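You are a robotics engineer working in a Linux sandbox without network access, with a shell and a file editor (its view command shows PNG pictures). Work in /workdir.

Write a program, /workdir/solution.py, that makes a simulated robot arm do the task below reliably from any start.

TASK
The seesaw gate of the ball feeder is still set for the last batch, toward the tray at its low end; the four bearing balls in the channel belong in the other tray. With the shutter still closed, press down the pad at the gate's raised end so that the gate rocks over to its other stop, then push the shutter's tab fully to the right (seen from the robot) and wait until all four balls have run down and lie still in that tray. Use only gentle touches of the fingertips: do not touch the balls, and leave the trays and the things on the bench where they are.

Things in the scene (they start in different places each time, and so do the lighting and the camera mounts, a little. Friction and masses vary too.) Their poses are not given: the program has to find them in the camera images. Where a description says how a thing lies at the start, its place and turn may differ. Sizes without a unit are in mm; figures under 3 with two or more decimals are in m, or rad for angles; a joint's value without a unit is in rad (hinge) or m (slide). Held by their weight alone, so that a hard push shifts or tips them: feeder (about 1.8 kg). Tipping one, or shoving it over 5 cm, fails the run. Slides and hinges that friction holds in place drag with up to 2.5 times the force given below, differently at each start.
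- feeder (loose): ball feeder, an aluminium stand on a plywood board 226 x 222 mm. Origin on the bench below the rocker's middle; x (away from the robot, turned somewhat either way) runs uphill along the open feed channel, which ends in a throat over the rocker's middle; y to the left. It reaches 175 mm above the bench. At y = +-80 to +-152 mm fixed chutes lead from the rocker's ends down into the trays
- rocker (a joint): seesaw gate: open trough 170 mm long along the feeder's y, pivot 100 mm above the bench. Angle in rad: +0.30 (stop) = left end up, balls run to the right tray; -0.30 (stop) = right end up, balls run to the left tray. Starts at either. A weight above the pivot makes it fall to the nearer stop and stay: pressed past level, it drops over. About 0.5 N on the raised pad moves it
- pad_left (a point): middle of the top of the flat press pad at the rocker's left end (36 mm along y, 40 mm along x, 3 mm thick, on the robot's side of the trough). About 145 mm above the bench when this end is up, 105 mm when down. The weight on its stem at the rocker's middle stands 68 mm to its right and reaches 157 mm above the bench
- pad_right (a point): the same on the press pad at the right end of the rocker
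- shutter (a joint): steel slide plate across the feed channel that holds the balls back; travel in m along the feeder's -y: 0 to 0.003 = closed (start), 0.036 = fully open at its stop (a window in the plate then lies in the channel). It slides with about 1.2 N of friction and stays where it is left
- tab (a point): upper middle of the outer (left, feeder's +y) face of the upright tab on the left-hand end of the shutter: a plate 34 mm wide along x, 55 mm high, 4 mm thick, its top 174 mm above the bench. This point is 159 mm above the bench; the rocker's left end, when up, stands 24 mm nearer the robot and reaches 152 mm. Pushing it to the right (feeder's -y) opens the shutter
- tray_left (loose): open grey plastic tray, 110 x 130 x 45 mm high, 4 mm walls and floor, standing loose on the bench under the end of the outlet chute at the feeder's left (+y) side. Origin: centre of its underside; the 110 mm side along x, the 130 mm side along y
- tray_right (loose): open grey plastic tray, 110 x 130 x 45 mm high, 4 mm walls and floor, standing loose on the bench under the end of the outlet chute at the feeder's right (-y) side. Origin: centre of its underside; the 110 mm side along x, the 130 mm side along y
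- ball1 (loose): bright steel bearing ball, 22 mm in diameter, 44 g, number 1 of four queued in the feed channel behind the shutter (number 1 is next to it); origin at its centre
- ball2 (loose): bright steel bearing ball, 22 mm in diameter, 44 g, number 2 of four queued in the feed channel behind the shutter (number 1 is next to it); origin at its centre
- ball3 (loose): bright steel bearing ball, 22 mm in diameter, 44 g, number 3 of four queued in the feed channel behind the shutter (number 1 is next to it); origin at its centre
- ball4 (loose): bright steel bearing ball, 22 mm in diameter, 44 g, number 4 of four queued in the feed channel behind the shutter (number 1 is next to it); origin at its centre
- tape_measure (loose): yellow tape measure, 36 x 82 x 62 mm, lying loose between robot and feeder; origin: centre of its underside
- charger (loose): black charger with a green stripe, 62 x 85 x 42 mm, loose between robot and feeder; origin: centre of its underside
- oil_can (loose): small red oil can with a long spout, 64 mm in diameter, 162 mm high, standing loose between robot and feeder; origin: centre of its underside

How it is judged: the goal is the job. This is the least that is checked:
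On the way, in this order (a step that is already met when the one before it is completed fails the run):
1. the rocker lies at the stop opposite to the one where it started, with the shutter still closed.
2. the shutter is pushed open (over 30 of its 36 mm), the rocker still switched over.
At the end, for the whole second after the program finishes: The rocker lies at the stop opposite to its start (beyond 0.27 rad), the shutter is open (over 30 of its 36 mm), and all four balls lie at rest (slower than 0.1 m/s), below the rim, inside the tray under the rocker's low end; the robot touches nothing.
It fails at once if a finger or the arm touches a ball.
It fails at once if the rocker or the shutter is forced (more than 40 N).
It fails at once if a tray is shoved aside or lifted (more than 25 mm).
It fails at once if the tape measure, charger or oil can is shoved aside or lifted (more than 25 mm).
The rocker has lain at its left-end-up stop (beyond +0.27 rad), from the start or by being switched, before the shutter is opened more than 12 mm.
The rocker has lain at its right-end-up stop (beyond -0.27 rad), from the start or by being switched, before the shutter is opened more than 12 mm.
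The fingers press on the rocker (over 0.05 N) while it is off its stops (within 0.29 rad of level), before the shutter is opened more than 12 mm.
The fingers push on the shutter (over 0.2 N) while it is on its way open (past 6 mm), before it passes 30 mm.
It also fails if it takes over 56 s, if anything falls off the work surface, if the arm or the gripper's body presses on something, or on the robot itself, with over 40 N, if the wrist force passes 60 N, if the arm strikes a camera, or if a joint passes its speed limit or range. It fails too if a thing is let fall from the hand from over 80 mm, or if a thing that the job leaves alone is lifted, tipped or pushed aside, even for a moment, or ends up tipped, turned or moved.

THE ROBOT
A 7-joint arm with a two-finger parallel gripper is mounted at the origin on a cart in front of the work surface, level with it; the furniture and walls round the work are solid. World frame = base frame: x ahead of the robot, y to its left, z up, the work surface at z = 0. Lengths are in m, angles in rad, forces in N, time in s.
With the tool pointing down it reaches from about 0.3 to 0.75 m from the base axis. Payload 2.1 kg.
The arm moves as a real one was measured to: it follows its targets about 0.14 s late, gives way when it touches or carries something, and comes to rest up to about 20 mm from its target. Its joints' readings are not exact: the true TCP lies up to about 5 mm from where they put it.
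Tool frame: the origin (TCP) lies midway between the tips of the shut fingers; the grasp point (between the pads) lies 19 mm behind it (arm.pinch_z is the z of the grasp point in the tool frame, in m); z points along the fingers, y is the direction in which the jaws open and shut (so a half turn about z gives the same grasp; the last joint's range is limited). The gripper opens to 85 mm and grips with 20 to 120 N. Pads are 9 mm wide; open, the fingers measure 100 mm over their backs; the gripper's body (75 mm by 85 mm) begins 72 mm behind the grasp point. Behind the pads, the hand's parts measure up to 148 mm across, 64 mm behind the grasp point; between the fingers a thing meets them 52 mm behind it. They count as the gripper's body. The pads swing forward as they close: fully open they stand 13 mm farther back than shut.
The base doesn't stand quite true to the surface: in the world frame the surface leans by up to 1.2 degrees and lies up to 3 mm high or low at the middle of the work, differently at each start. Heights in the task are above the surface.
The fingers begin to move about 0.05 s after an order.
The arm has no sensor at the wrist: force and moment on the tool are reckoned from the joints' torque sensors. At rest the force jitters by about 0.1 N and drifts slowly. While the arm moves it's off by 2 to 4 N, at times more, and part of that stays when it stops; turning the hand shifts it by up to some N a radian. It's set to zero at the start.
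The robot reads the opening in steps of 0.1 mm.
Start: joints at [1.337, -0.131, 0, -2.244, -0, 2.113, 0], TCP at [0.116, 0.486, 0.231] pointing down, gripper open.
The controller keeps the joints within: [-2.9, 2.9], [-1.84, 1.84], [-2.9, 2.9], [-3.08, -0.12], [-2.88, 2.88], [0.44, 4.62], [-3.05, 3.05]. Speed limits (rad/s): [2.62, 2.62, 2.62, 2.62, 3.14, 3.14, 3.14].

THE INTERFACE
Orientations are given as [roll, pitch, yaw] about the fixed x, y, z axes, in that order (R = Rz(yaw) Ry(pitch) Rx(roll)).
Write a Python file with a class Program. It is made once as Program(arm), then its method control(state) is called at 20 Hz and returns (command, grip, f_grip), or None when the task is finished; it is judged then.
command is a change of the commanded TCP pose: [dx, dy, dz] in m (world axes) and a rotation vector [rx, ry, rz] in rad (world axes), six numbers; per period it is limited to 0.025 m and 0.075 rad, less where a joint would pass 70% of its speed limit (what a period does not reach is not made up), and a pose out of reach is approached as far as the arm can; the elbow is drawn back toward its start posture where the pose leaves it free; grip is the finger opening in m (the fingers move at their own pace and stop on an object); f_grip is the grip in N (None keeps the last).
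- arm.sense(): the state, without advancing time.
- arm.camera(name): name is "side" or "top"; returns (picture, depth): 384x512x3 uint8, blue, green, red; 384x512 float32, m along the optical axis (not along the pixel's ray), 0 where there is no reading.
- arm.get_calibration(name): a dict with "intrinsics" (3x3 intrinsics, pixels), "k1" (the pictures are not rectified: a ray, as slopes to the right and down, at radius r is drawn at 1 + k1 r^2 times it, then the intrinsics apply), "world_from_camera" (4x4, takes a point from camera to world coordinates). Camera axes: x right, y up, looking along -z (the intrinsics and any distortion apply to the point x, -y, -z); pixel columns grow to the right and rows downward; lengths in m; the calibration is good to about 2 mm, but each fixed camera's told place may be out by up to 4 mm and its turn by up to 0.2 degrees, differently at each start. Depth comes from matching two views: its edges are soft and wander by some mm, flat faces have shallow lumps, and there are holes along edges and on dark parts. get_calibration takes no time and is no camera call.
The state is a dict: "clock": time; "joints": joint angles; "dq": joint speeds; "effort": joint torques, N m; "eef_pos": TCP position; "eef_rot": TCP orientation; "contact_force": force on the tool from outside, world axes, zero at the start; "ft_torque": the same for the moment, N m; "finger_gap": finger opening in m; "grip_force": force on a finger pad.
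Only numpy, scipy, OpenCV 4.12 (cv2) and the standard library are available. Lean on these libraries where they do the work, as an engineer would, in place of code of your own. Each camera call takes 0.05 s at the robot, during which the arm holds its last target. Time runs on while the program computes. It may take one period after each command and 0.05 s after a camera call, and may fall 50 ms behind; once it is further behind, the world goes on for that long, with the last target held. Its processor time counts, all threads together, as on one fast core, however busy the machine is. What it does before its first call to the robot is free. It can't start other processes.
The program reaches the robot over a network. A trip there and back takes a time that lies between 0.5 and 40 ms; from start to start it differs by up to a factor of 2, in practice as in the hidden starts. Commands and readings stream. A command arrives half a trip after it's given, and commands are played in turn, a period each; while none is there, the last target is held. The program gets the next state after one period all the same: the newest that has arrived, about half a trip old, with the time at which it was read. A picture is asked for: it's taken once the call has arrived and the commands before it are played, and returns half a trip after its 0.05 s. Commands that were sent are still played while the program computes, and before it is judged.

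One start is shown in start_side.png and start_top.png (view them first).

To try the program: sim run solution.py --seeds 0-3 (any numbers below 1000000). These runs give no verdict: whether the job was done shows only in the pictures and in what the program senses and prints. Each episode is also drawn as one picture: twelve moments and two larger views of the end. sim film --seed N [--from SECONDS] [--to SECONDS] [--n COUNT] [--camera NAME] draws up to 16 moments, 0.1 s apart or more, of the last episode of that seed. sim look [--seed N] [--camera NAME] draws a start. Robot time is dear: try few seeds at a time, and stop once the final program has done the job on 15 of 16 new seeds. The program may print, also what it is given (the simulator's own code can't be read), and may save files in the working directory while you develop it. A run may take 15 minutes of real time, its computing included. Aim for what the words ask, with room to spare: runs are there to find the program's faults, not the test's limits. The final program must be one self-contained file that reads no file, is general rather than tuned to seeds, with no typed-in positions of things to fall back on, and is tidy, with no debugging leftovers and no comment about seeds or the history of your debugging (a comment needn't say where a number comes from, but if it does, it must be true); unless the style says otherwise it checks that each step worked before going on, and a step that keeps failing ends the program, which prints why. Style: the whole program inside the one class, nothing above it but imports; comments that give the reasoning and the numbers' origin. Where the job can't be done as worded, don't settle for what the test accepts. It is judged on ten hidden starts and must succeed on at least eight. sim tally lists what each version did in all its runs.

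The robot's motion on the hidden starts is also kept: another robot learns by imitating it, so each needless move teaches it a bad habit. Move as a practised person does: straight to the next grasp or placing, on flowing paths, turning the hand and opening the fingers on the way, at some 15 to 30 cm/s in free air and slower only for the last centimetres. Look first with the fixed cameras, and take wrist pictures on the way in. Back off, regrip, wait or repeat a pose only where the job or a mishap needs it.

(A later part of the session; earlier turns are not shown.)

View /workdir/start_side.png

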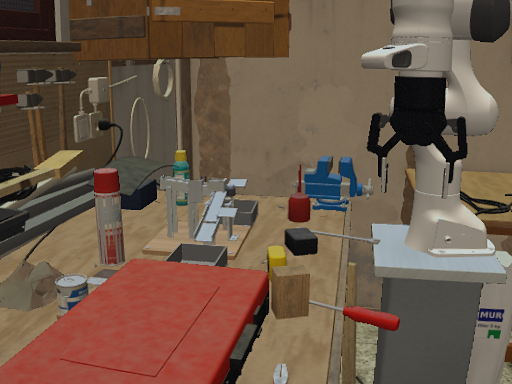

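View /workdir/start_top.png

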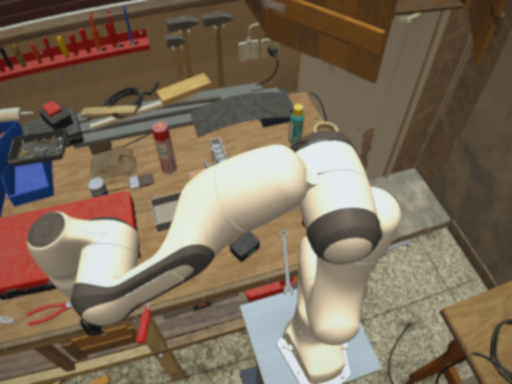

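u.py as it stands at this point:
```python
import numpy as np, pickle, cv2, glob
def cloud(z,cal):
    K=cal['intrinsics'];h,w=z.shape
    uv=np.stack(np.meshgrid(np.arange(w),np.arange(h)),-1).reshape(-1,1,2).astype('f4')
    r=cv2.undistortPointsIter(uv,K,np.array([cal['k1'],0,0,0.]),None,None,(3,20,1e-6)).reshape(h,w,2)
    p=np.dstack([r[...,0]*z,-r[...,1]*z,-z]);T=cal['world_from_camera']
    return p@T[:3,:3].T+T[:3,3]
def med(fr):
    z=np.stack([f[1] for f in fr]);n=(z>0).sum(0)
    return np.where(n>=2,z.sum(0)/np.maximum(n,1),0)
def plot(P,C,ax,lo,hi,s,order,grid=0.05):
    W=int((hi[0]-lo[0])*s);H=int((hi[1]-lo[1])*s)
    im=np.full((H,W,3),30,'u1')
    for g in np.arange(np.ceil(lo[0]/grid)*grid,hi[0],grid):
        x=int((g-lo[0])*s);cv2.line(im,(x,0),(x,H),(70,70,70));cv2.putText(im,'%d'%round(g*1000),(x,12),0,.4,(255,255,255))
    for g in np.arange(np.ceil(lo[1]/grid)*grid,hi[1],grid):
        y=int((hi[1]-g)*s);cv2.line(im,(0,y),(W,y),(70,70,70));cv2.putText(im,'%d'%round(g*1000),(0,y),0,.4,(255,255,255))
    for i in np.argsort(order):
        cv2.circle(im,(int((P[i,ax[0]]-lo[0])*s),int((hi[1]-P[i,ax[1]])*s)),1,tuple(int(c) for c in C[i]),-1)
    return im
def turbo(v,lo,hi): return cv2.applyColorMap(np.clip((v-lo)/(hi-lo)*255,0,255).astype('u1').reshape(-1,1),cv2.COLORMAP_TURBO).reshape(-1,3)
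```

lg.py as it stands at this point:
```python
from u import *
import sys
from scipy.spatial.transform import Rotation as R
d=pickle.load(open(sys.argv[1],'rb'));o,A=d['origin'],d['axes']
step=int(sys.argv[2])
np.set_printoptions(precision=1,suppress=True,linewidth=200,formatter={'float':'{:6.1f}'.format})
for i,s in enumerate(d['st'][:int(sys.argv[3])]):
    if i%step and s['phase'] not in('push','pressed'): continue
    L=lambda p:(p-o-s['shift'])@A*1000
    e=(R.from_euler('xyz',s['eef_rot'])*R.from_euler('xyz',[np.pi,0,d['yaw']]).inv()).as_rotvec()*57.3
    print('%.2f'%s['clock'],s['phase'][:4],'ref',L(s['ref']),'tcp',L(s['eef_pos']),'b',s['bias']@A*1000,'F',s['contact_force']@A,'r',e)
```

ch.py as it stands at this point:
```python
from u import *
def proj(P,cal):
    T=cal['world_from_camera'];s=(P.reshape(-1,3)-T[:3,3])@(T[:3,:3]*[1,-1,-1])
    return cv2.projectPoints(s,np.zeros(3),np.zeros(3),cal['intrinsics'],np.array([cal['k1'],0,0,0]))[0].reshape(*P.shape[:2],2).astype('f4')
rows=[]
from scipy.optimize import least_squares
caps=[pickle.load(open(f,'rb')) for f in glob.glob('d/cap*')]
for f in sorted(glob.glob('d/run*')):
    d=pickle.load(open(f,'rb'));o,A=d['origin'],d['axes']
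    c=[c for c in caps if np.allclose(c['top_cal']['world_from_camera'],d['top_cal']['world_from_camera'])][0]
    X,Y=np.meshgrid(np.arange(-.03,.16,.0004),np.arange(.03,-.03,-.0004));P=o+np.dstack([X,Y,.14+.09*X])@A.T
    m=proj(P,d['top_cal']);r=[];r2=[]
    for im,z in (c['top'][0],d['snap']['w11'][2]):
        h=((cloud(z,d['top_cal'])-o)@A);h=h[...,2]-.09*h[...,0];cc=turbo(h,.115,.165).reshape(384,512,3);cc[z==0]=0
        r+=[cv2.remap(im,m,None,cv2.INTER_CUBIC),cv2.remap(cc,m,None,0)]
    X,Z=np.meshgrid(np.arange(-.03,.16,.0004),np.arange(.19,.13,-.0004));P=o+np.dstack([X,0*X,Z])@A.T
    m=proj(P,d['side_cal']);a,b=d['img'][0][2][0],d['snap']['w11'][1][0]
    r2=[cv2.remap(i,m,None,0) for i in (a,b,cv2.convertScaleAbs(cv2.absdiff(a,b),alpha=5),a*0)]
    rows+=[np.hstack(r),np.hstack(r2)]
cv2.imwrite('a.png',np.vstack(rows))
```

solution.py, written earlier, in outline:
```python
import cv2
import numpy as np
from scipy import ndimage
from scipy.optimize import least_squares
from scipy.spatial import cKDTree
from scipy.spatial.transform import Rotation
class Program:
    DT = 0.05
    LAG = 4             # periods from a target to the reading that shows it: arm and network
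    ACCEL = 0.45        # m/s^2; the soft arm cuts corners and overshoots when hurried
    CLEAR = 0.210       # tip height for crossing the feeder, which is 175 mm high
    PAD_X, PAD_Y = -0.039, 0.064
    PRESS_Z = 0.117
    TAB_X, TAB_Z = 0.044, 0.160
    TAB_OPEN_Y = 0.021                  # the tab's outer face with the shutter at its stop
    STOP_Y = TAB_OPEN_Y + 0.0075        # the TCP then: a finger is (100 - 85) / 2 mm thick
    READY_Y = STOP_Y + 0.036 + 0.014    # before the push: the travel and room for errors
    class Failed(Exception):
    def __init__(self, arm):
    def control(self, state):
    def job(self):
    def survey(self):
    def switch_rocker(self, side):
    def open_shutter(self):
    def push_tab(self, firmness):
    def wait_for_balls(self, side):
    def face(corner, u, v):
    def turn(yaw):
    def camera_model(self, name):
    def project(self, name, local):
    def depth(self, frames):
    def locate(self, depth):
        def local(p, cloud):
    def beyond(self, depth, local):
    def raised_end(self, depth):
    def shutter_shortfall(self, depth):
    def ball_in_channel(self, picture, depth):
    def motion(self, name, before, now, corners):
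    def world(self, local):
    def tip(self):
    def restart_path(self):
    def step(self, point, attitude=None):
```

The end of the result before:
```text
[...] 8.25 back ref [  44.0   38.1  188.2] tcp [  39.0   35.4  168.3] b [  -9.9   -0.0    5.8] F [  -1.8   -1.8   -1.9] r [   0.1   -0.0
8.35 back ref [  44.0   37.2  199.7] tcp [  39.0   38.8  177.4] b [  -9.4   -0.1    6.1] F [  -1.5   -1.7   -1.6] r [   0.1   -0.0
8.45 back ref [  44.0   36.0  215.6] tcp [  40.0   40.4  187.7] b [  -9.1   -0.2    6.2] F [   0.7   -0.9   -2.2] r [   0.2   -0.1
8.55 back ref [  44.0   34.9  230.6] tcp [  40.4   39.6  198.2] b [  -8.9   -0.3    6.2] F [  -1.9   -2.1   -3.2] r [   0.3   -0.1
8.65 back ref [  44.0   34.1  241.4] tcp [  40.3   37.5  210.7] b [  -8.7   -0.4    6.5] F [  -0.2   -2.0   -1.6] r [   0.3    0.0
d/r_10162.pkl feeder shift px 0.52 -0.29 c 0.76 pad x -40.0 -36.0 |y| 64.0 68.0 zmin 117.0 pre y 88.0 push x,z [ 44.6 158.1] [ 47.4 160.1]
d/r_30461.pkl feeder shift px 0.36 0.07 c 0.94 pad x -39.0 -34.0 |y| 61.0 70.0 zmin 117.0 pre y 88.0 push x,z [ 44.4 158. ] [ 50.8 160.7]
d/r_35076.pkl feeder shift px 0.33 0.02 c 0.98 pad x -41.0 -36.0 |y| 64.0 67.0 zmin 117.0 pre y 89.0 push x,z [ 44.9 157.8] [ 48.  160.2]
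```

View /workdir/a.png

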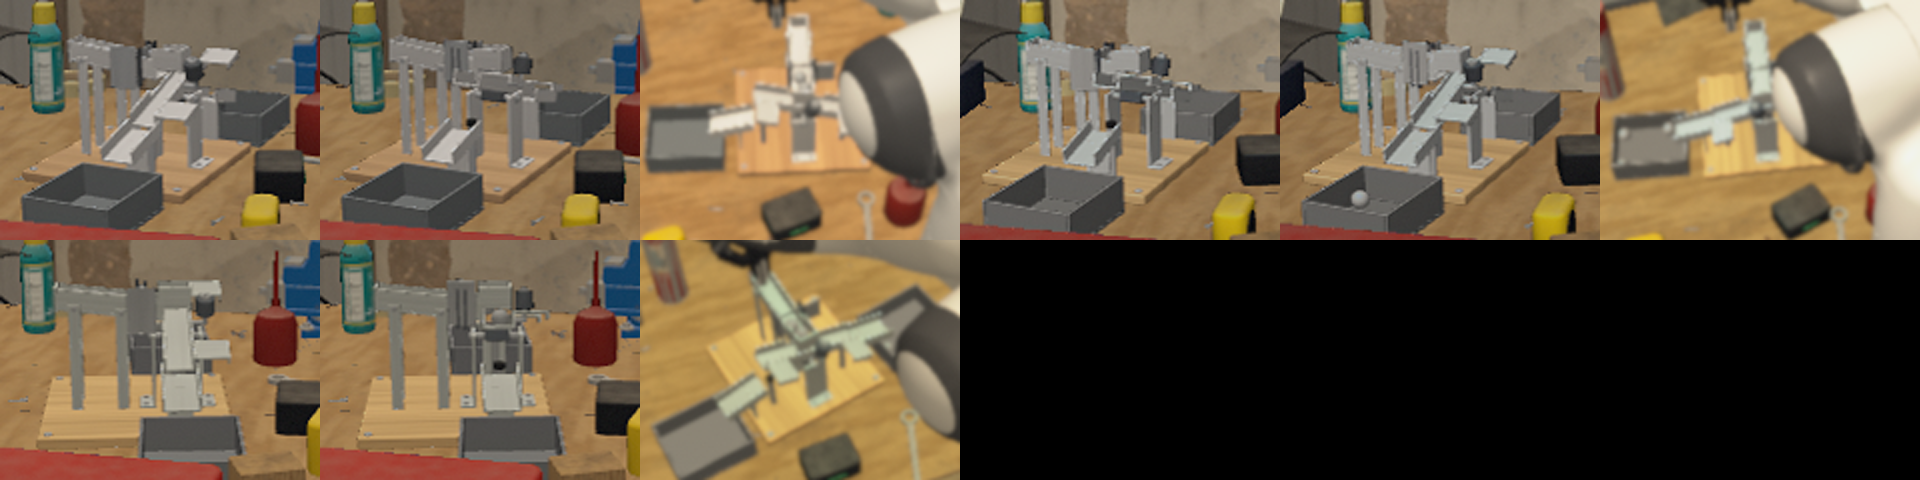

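```bash
cd /workdir; cat > z.py <<'E'
from u import *
import sys
from solution import Program
class A:
    def __init__(s,d): s.d=d
    def get_calibration(s,n): return s.d[n+'_cal']
rows=[]
for f in sys.argv[1:]:
    d=pickle.load(open(f,'rb'));p=Program(A(d));p.origin,p.axes=d['origin'],d['axes']
    for k,n in enumerate(('side','top')):
        ims=[i[2][0] for i in d['img'] if i[1]==n];ims=[ims[-8 if k==0 else 0],ims[-1],d['after'][-1][k][0]]
        at,_=p.project(n,np.array([[.02,0,.13]]));v,u=at[0][0],at[1][0]
        rows.append(np.hstack([cv2.resize(im[v-28:v+28,u-40:u+40],None,fx=8,fy=8,interpolation=cv2.INTER_CUBIC) for im in ims]))
cv2.imwrite('a.png',np.vstack(rows))
E
python3 z.py d/r_35076.pkl d/r_30461.pkl; sim film --seed 1 --from 7 --to 10 --n 16 --camera top
```

View /workdir/a.png

View /workdir/pics/film_12_1.png

```text
picture: /workdir/pics/part_0_1.png
```

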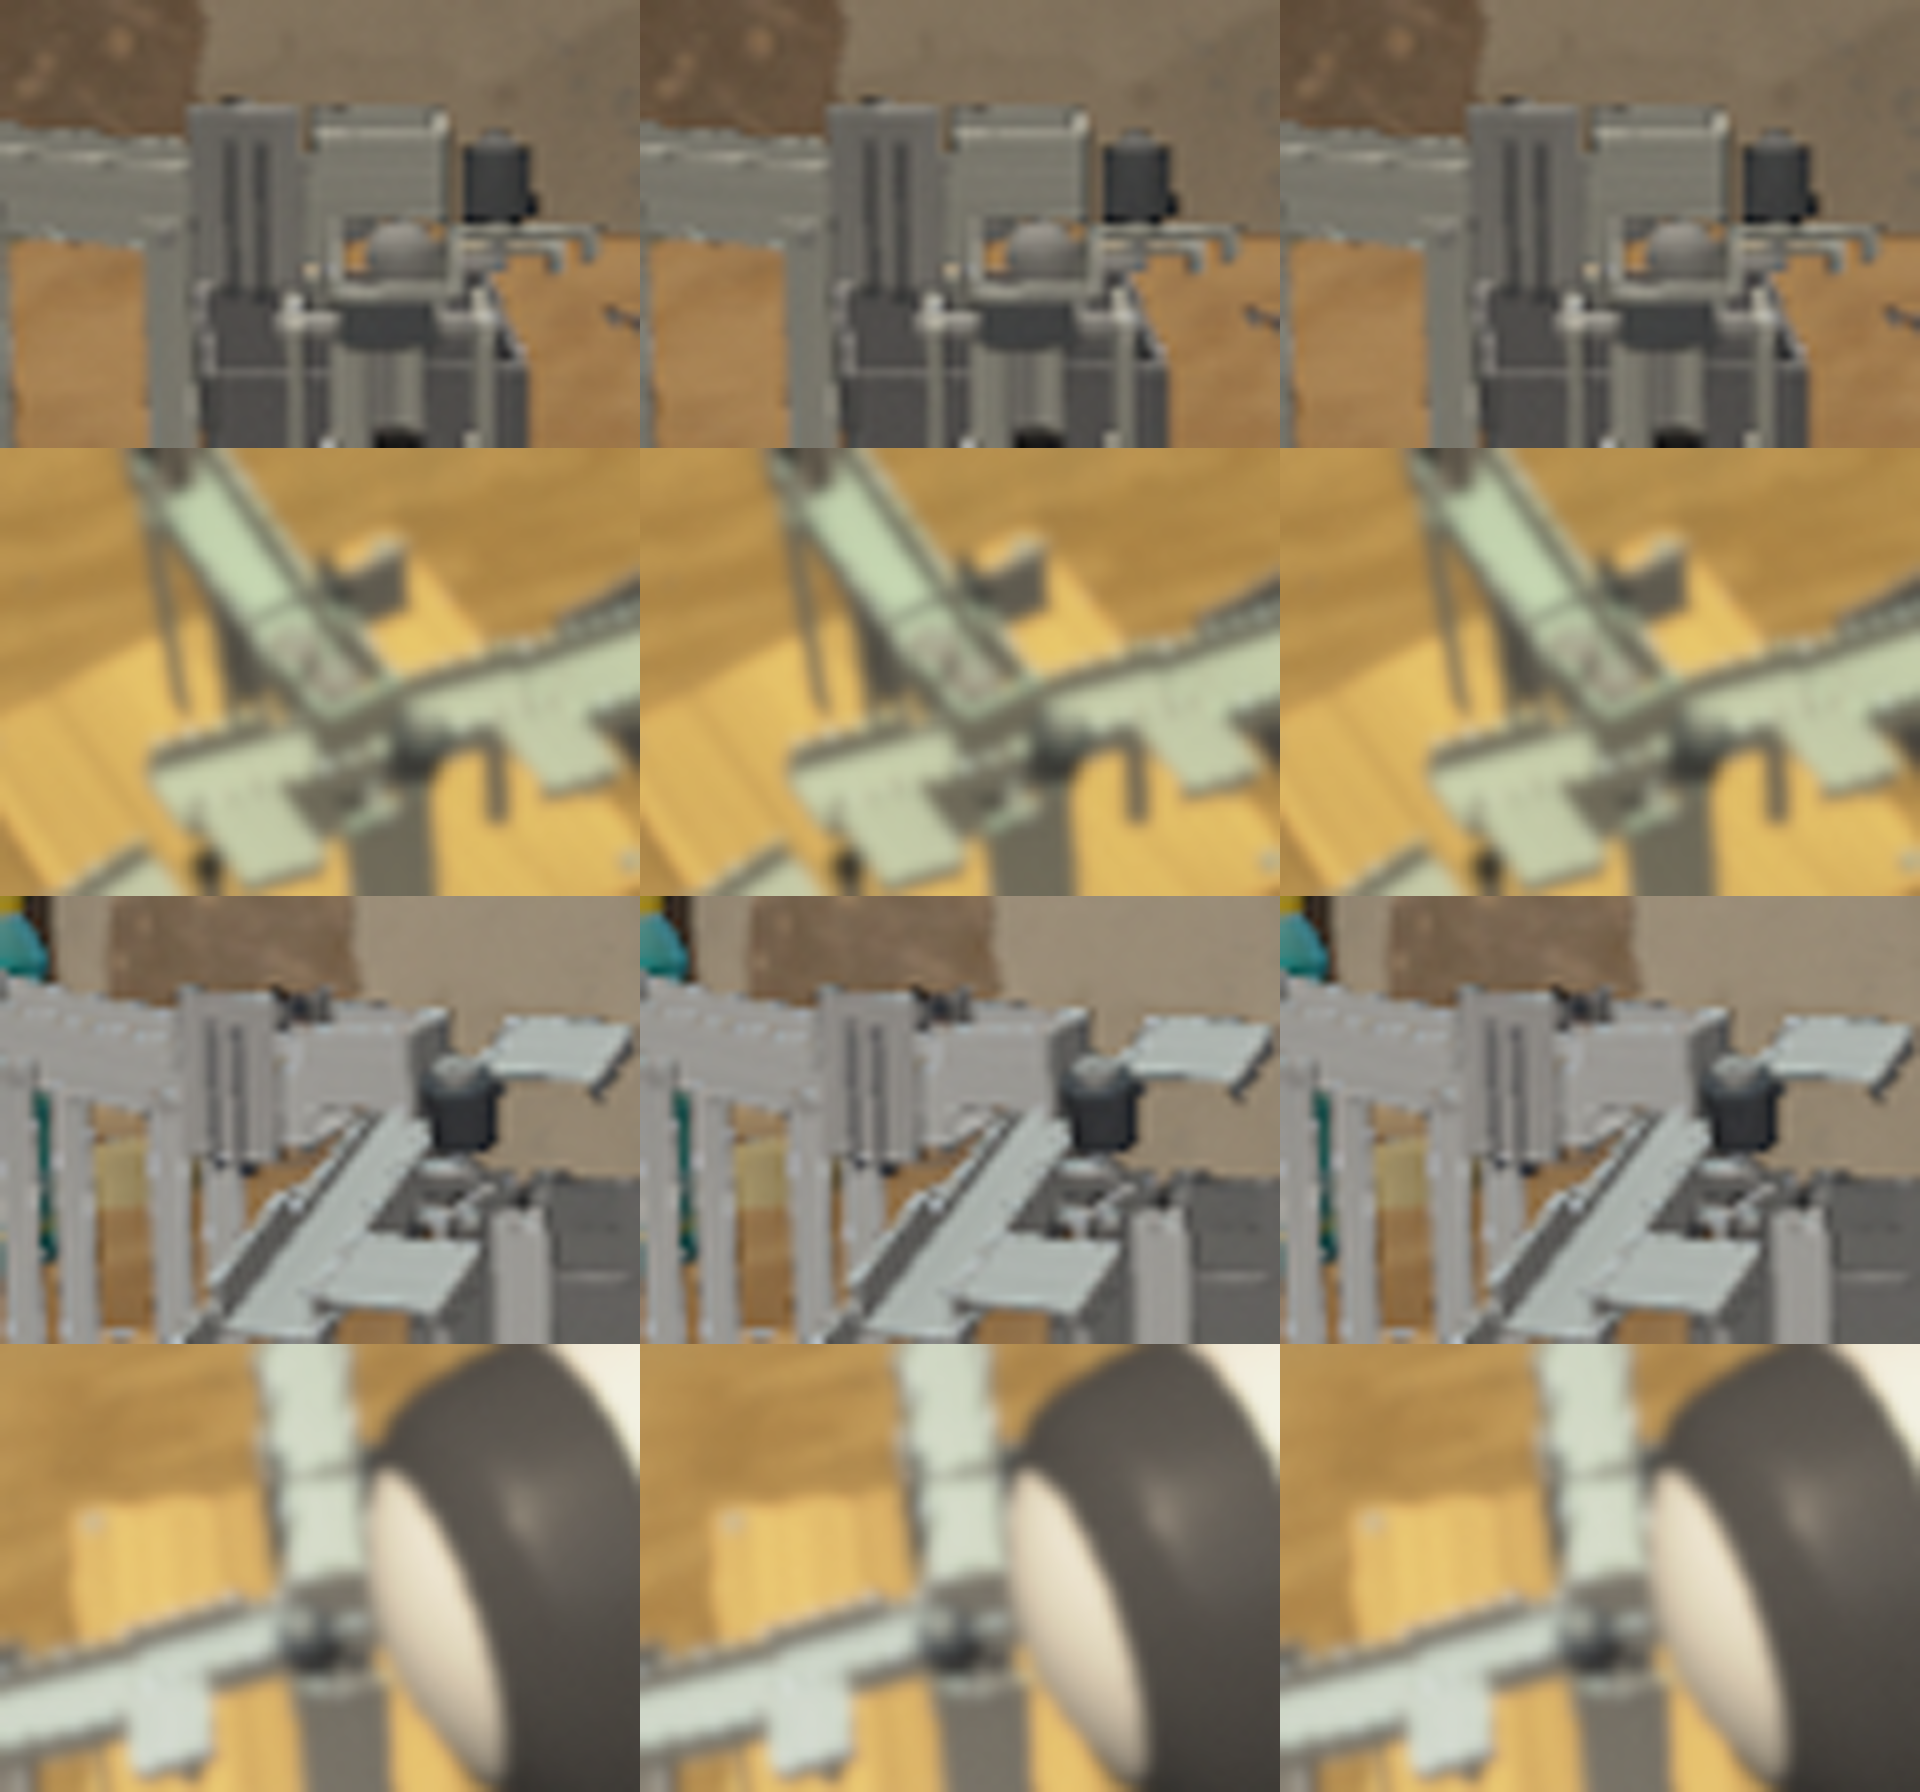

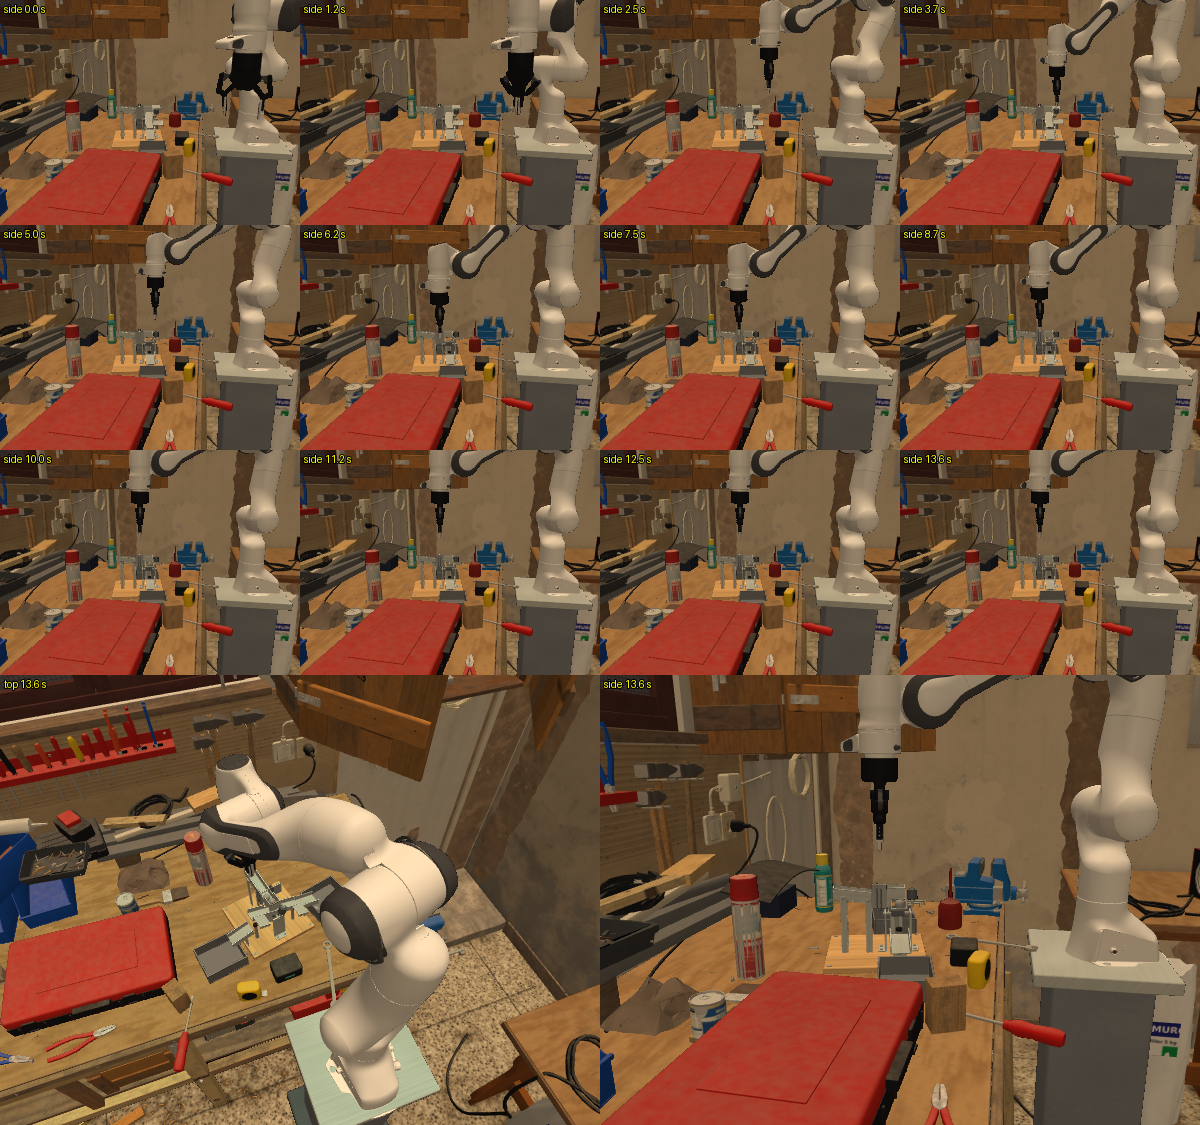

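```bash
cd /workdir; python3 lg.py d/r_35076.pkl 2 170 | awk '$1>6.3' | cut -c1-125; sim film --seed 1 --from 7.2 --to 8.7 --n 16 --camera side; python3 -c "
import cv2;print(cv2.imread('pics/part_0_1.png').shape)"; ls pics
```

View /workdir/pics/part_0_1.png

```text
6.35 push ref [  44.0   69.5  160.0] tcp [  45.2   79.8  155.5] b [   2.2    3.0    2.9] F [  -4.4    2.5   -1.2] r [  -1.1  
6.40 push ref [  44.0   67.2  160.0] tcp [  45.9   77.9  156.2] b [   2.0    2.8    3.2] F [  -4.1    3.5    0.6] r [  -1.1  
6.45 push ref [  44.0   65.0  160.0] tcp [  46.3   76.1  156.8] b [   1.8    2.6    3.5] F [  -2.7    3.6   -0.1] r [  -1.1  
6.50 push ref [  44.0   62.7  160.0] tcp [  46.7   74.0  157.1] b [   1.5    2.4    3.8] F [  -1.5    2.0   -0.3] r [  -1.1  
6.55 push ref [  44.0   60.5  160.0] tcp [  46.9   71.8  157.3] b [   1.3    2.2    4.0] F [  -0.8    3.9   -0.3] r [  -1.1  
6.60 push ref [  44.0   58.2  160.0] tcp [  47.2   69.3  157.5] b [   1.0    2.0    4.3] F [  -1.3    2.9   -0.3] r [  -1.1  
6.65 push ref [  44.0   56.0  160.0] tcp [  47.5   66.8  157.6] b [   0.6    1.8    4.5] F [  -1.2    3.9    0.6] r [  -1.1  
6.70 push ref [  44.0   53.7  160.0] tcp [  47.7   64.3  157.8] b [   0.3    1.7    4.7] F [  -3.4    3.1    0.6] r [  -1.0  
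6.75 push ref [  44.0   51.5  160.0] tcp [  48.0   61.8  158.0] b [  -0.1    1.6    4.9] F [  -2.9    4.5   -0.5] r [  -1.0  
6.80 push ref [  44.0   49.2  160.0] tcp [  47.9   60.2  157.9] b [  -0.4    1.4    5.1] F [  -1.9    4.8   -0.1] r [  -1.0  
6.85 push ref [  44.0   47.0  160.0] tcp [  47.9   59.1  158.0] b [  -0.8    1.1    5.2] F [  -2.1    6.5   -1.3] r [  -1.0  
6.90 push ref [  44.0   44.9  160.0] tcp [  47.8   58.1  158.0] b [  -1.1    0.7    5.4] F [  -0.9    6.1   -1.9] r [  -1.0  
6.95 push ref [  44.0   43.1  160.0] tcp [  47.8   56.7  158.0] b [  -1.5    0.2    5.6] F [  -0.9    6.6   -0.5] r [  -1.0  
7.00 push ref [  44.0   41.6  160.0] tcp [  47.8   54.8  158.0] b [  -1.9   -0.3    5.8] F [  -0.1    5.6   -0.1] r [  -1.0  
7.05 push ref [  44.0   40.2  160.0] tcp [  47.7   52.2  158.0] b [  -2.2   -0.8    6.0] F [  -0.4    4.7   -2.2] r [  -1.0  
7.10 push ref [  44.0   39.0  160.0] tcp [  47.6   49.3  158.0] b [  -2.6   -1.3    6.2] F [  -2.2    5.0   -1.9] r [  -1.0  
7.15 push ref [  44.0   37.9  160.0] tcp [  47.5   46.2  158.0] b [  -3.0   -1.6    6.4] F [  -1.4    5.3   -2.3] r [  -1.0  
7.20 push ref [  44.0   37.0  160.0] tcp [  47.4   43.6  158.0] b [  -3.4   -1.9    6.7] F [  -1.7    4.3   -2.3] r [  -1.0  
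7.25 push ref [  44.0   36.2  160.0] tcp [  47.4   41.4  158.0] b [  -3.7   -2.0    6.9] F [  -2.1    5.0   -2.5] r [  -1.0  
7.30 push ref [  44.0   35.5  160.0] tcp [  47.3   39.9  158.1] b [  -4.1   -2.1    7.1] F [  -2.0    4.8   -2.3] r [  -1.0  
7.35 push ref [  44.0   34.8  160.0] tcp [  47.1   39.0  158.2] b [  -4.5   -2.2    7.3] F [  -1.9    4.6   -1.5] r [  -1.0  
7.40 push ref [  44.0   34.2  160.0] tcp [  47.0   38.4  158.4] b [  -4.8   -2.4    7.5] F [  -1.5    4.6   -1.5] r [  -1.0  
7.45 push ref [  44.0   33.6  160.0] tcp [  46.8   37.9  158.6] b [  -5.2   -2.6    7.7] F [  -2.4    5.4   -1.9] r [  -1.0  
7.50 push ref [  44.0   33.0  160.0] tcp [  46.6   37.4  158.9] b [  -5.5   -2.8    7.8] F [  -2.2    5.8   -1.8] r [  -1.0  
7.55 push ref [  44.0   32.4  160.0] tcp [  46.4   36.8  159.2] b [  -5.7   -3.1    7.9] F [  -2.1    5.5   -1.9] r [  -1.0  
7.60 push ref [  44.0   31.8  160.0] tcp [  46.2   36.0  159.4] b [  -6.0   -3.3    8.0] F [  -1.2    5.7   -2.0] r [  -0.9  
7.65 push ref [  44.0   31.2  160.0] tcp [  45.9   35.1  159.5] b [  -6.2   -3.4    8.0] F [  -0.5    4.5   -2.0] r [  -0.9  
7.70 push ref [  44.0   30.6  160.0] tcp [  45.8   34.2  159.7] b [  -6.4   -3.6    8.1] F [  -0.0    5.0   -1.7] r [  -0.9  
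7.75 push ref [  44.0   30.0  160.0] tcp [  45.7   33.4  159.8] b [  -6.6   -3.7    8.1] F [   0.3    4.4   -0.7] r [  -0.9  
7.80 push ref [  44.0   29.4  160.0] tcp [  45.5   32.6  159.9] b [  -6.8   -3.8    8.1] F [   0.3    4.8   -0.6] r [  -0.9  
7.85 push ref [  44.0   28.8  160.0] tcp [  45.4   31.9  159.9] b [  -7.0   -3.9    8.1] F [  -0.0    5.2   -1.0] r [  -0.9  
7.90 push ref [  44.0   28.2  160.0] tcp [  45.4   31.3  160.0] b [  -7.1   -3.9    8.1] F [   0.0    4.6   -1.4] r [  -0.9  
7.95 push ref [  44.0   27.6  160.0] tcp [  45.3   30.7  160.0] b [  -7.3   -4.0    8.1] F [   0.1    3.8   -0.8] r [  -0.9  
8.00 push ref [  44.0   27.0  160.0] tcp [  45.2   30.1  160.1] b [  -7.4   -4.1    8.1] F [   0.7    3.8   -0.6] r [  -0.9  
8.05 push ref [  44.0   26.4  160.0] tcp [  45.2   29.5  160.1] b [  -7.6   -4.2    8.1] F [  -0.2    4.2   -0.5] r [  -0.9  
8.10 push ref [  44.0   25.8  160.0] tcp [  45.1   28.8  160.1] b [  -7.7   -4.2    8.1] F [   0.0    4.5   -0.3] r [  -0.9  
8.15 push ref [  44.0   25.2  160.0] tcp [  45.0   28.1  160.2] b [  -7.8   -4.3    8.0] F [   0.4    5.4   -0.0] r [  -0.9  
8.20 push ref [  44.0   24.6  160.0] tcp [  45.0   27.5  160.2] b [  -7.9   -4.4    8.0] F [   0.7    6.8   -0.7] r [  -0.9  
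8.25 push ref [  44.0   24.0  160.0] tcp [  44.9   27.4  160.2] b [  -8.0   -0.0    8.0] F [  -0.3    7.1   -0.3] r [  -0.9  
8.35 back ref [  44.7   29.2  161.6] tcp [  44.7   27.3  160.4] b [  -8.0    0.0    8.0] F [   0.1    6.0   -1.0] r [  -0.8  
8.45 back ref [  44.4   34.0  165.8] tcp [  44.7   27.5  160.6] b [  -8.0    0.0    8.0] F [  -2.0    3.4   -0.6] r [  -0.8  
8.55 back ref [  44.2   38.3  172.3] tcp [  45.1   27.7  162.1] b [  -8.0    0.1    7.9] F [  -2.7    1.8    0.1] r [  -0.8  
8.65 back ref [  44.0   40.0  179.9] tcp [  44.5   29.3  165.9] b [  -8.1    0.6    7.9] F [  -2.4    0.1   -1.4] r [  -0.7  
8.75 back ref [  44.0   39.6  188.1] tcp [  42.8   33.3  171.5] b [  -8.0    1.3    7.9] F [  -1.8    1.2   -1.7] r [  -0.7  
8.85 back ref [  44.0   38.5  199.6] tcp [  41.4   37.5  179.4] b [  -7.7    1.6    8.0] F [  -2.5    1.5   -0.6] r [  -0.7  
picture: /workdir/pics/part_1_1.png
(900, 1200, 3)
film_12_0.png
film_12_1.png
film_12_2.png
film_9_0.png
film_9_1.png
film_9_2.png
look_1.png
part_0_1.png
part_1_1.png
```

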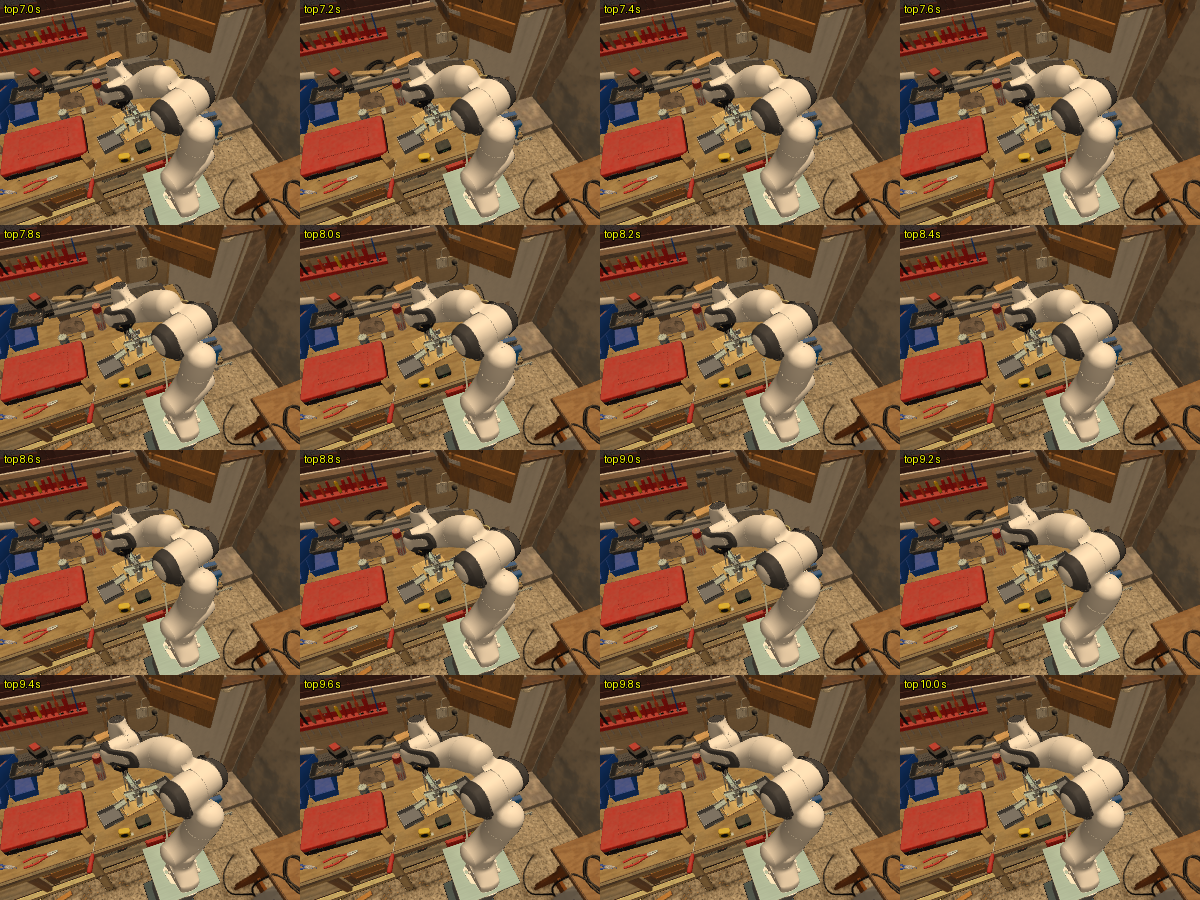

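```bash
cd /workdir; cat > ch.py <<'E'
from u import *
import sys
def proj(P,cal):
    T=cal['world_from_camera'];s=(P.reshape(-1,3)-T[:3,3])@(T[:3,:3]*[1,-1,-1])
    return cv2.projectPoints(s,np.zeros(3),np.zeros(3),cal['intrinsics'],np.array([cal['k1'],0,0,0]))[0].reshape(*P.shape[:2],2).astype('f4')
rows=[]
for f in sys.argv[1:]:
    d=pickle.load(open(f,'rb'));o,A=d['origin'],d['axes']
    side,(im,z)=d['after'][-1] if 'after' in d else d['snap']['w11'][1:]
    X,Y=np.meshgrid(np.arange(-.04,.16,.0004),np.arange(.03,-.03,-.0004));P=o+np.dstack([X,Y,.135+.09*X])@A.T
    m=proj(P,d['top_cal'])
    h=((cloud(z,d['top_cal'])-o)@A);h=h[...,2]-.09*h[...,0];cc=turbo(h,.115,.165).reshape(384,512,3);cc[z==0]=0
    r=[cv2.remap(im,m,None,cv2.INTER_CUBIC),cv2.remap(cc,m,None,0)]
    for i in r:
        for x in (0,50,100): cv2.line(i,(int((x+40)/.4),0),(int((x+40)/.4),10),(0,0,255))
    cv2.putText(r[0],f[-9:-4],(0,140),0,.5,(0,0,255))
    X,Z=np.meshgrid(np.arange(-.1,.2,.001),np.arange(.15,0,-.001));P=o+np.dstack([X,0*X+.015,Z])@A.T
    m=proj(P,d['side_cal']);a,b=d['img'][0][2][0],side[0]
    r+=[cv2.remap(i,m,None,1) for i in (b,cv2.convertScaleAbs(cv2.absdiff(a,b),alpha=5))]
    rows+=[np.hstack([i[:150] for i in r])]
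cv2.imwrite('a.png',np.vstack(rows))
E
python3 ch.py d/run* d/r_*
```

View /workdir/a.png

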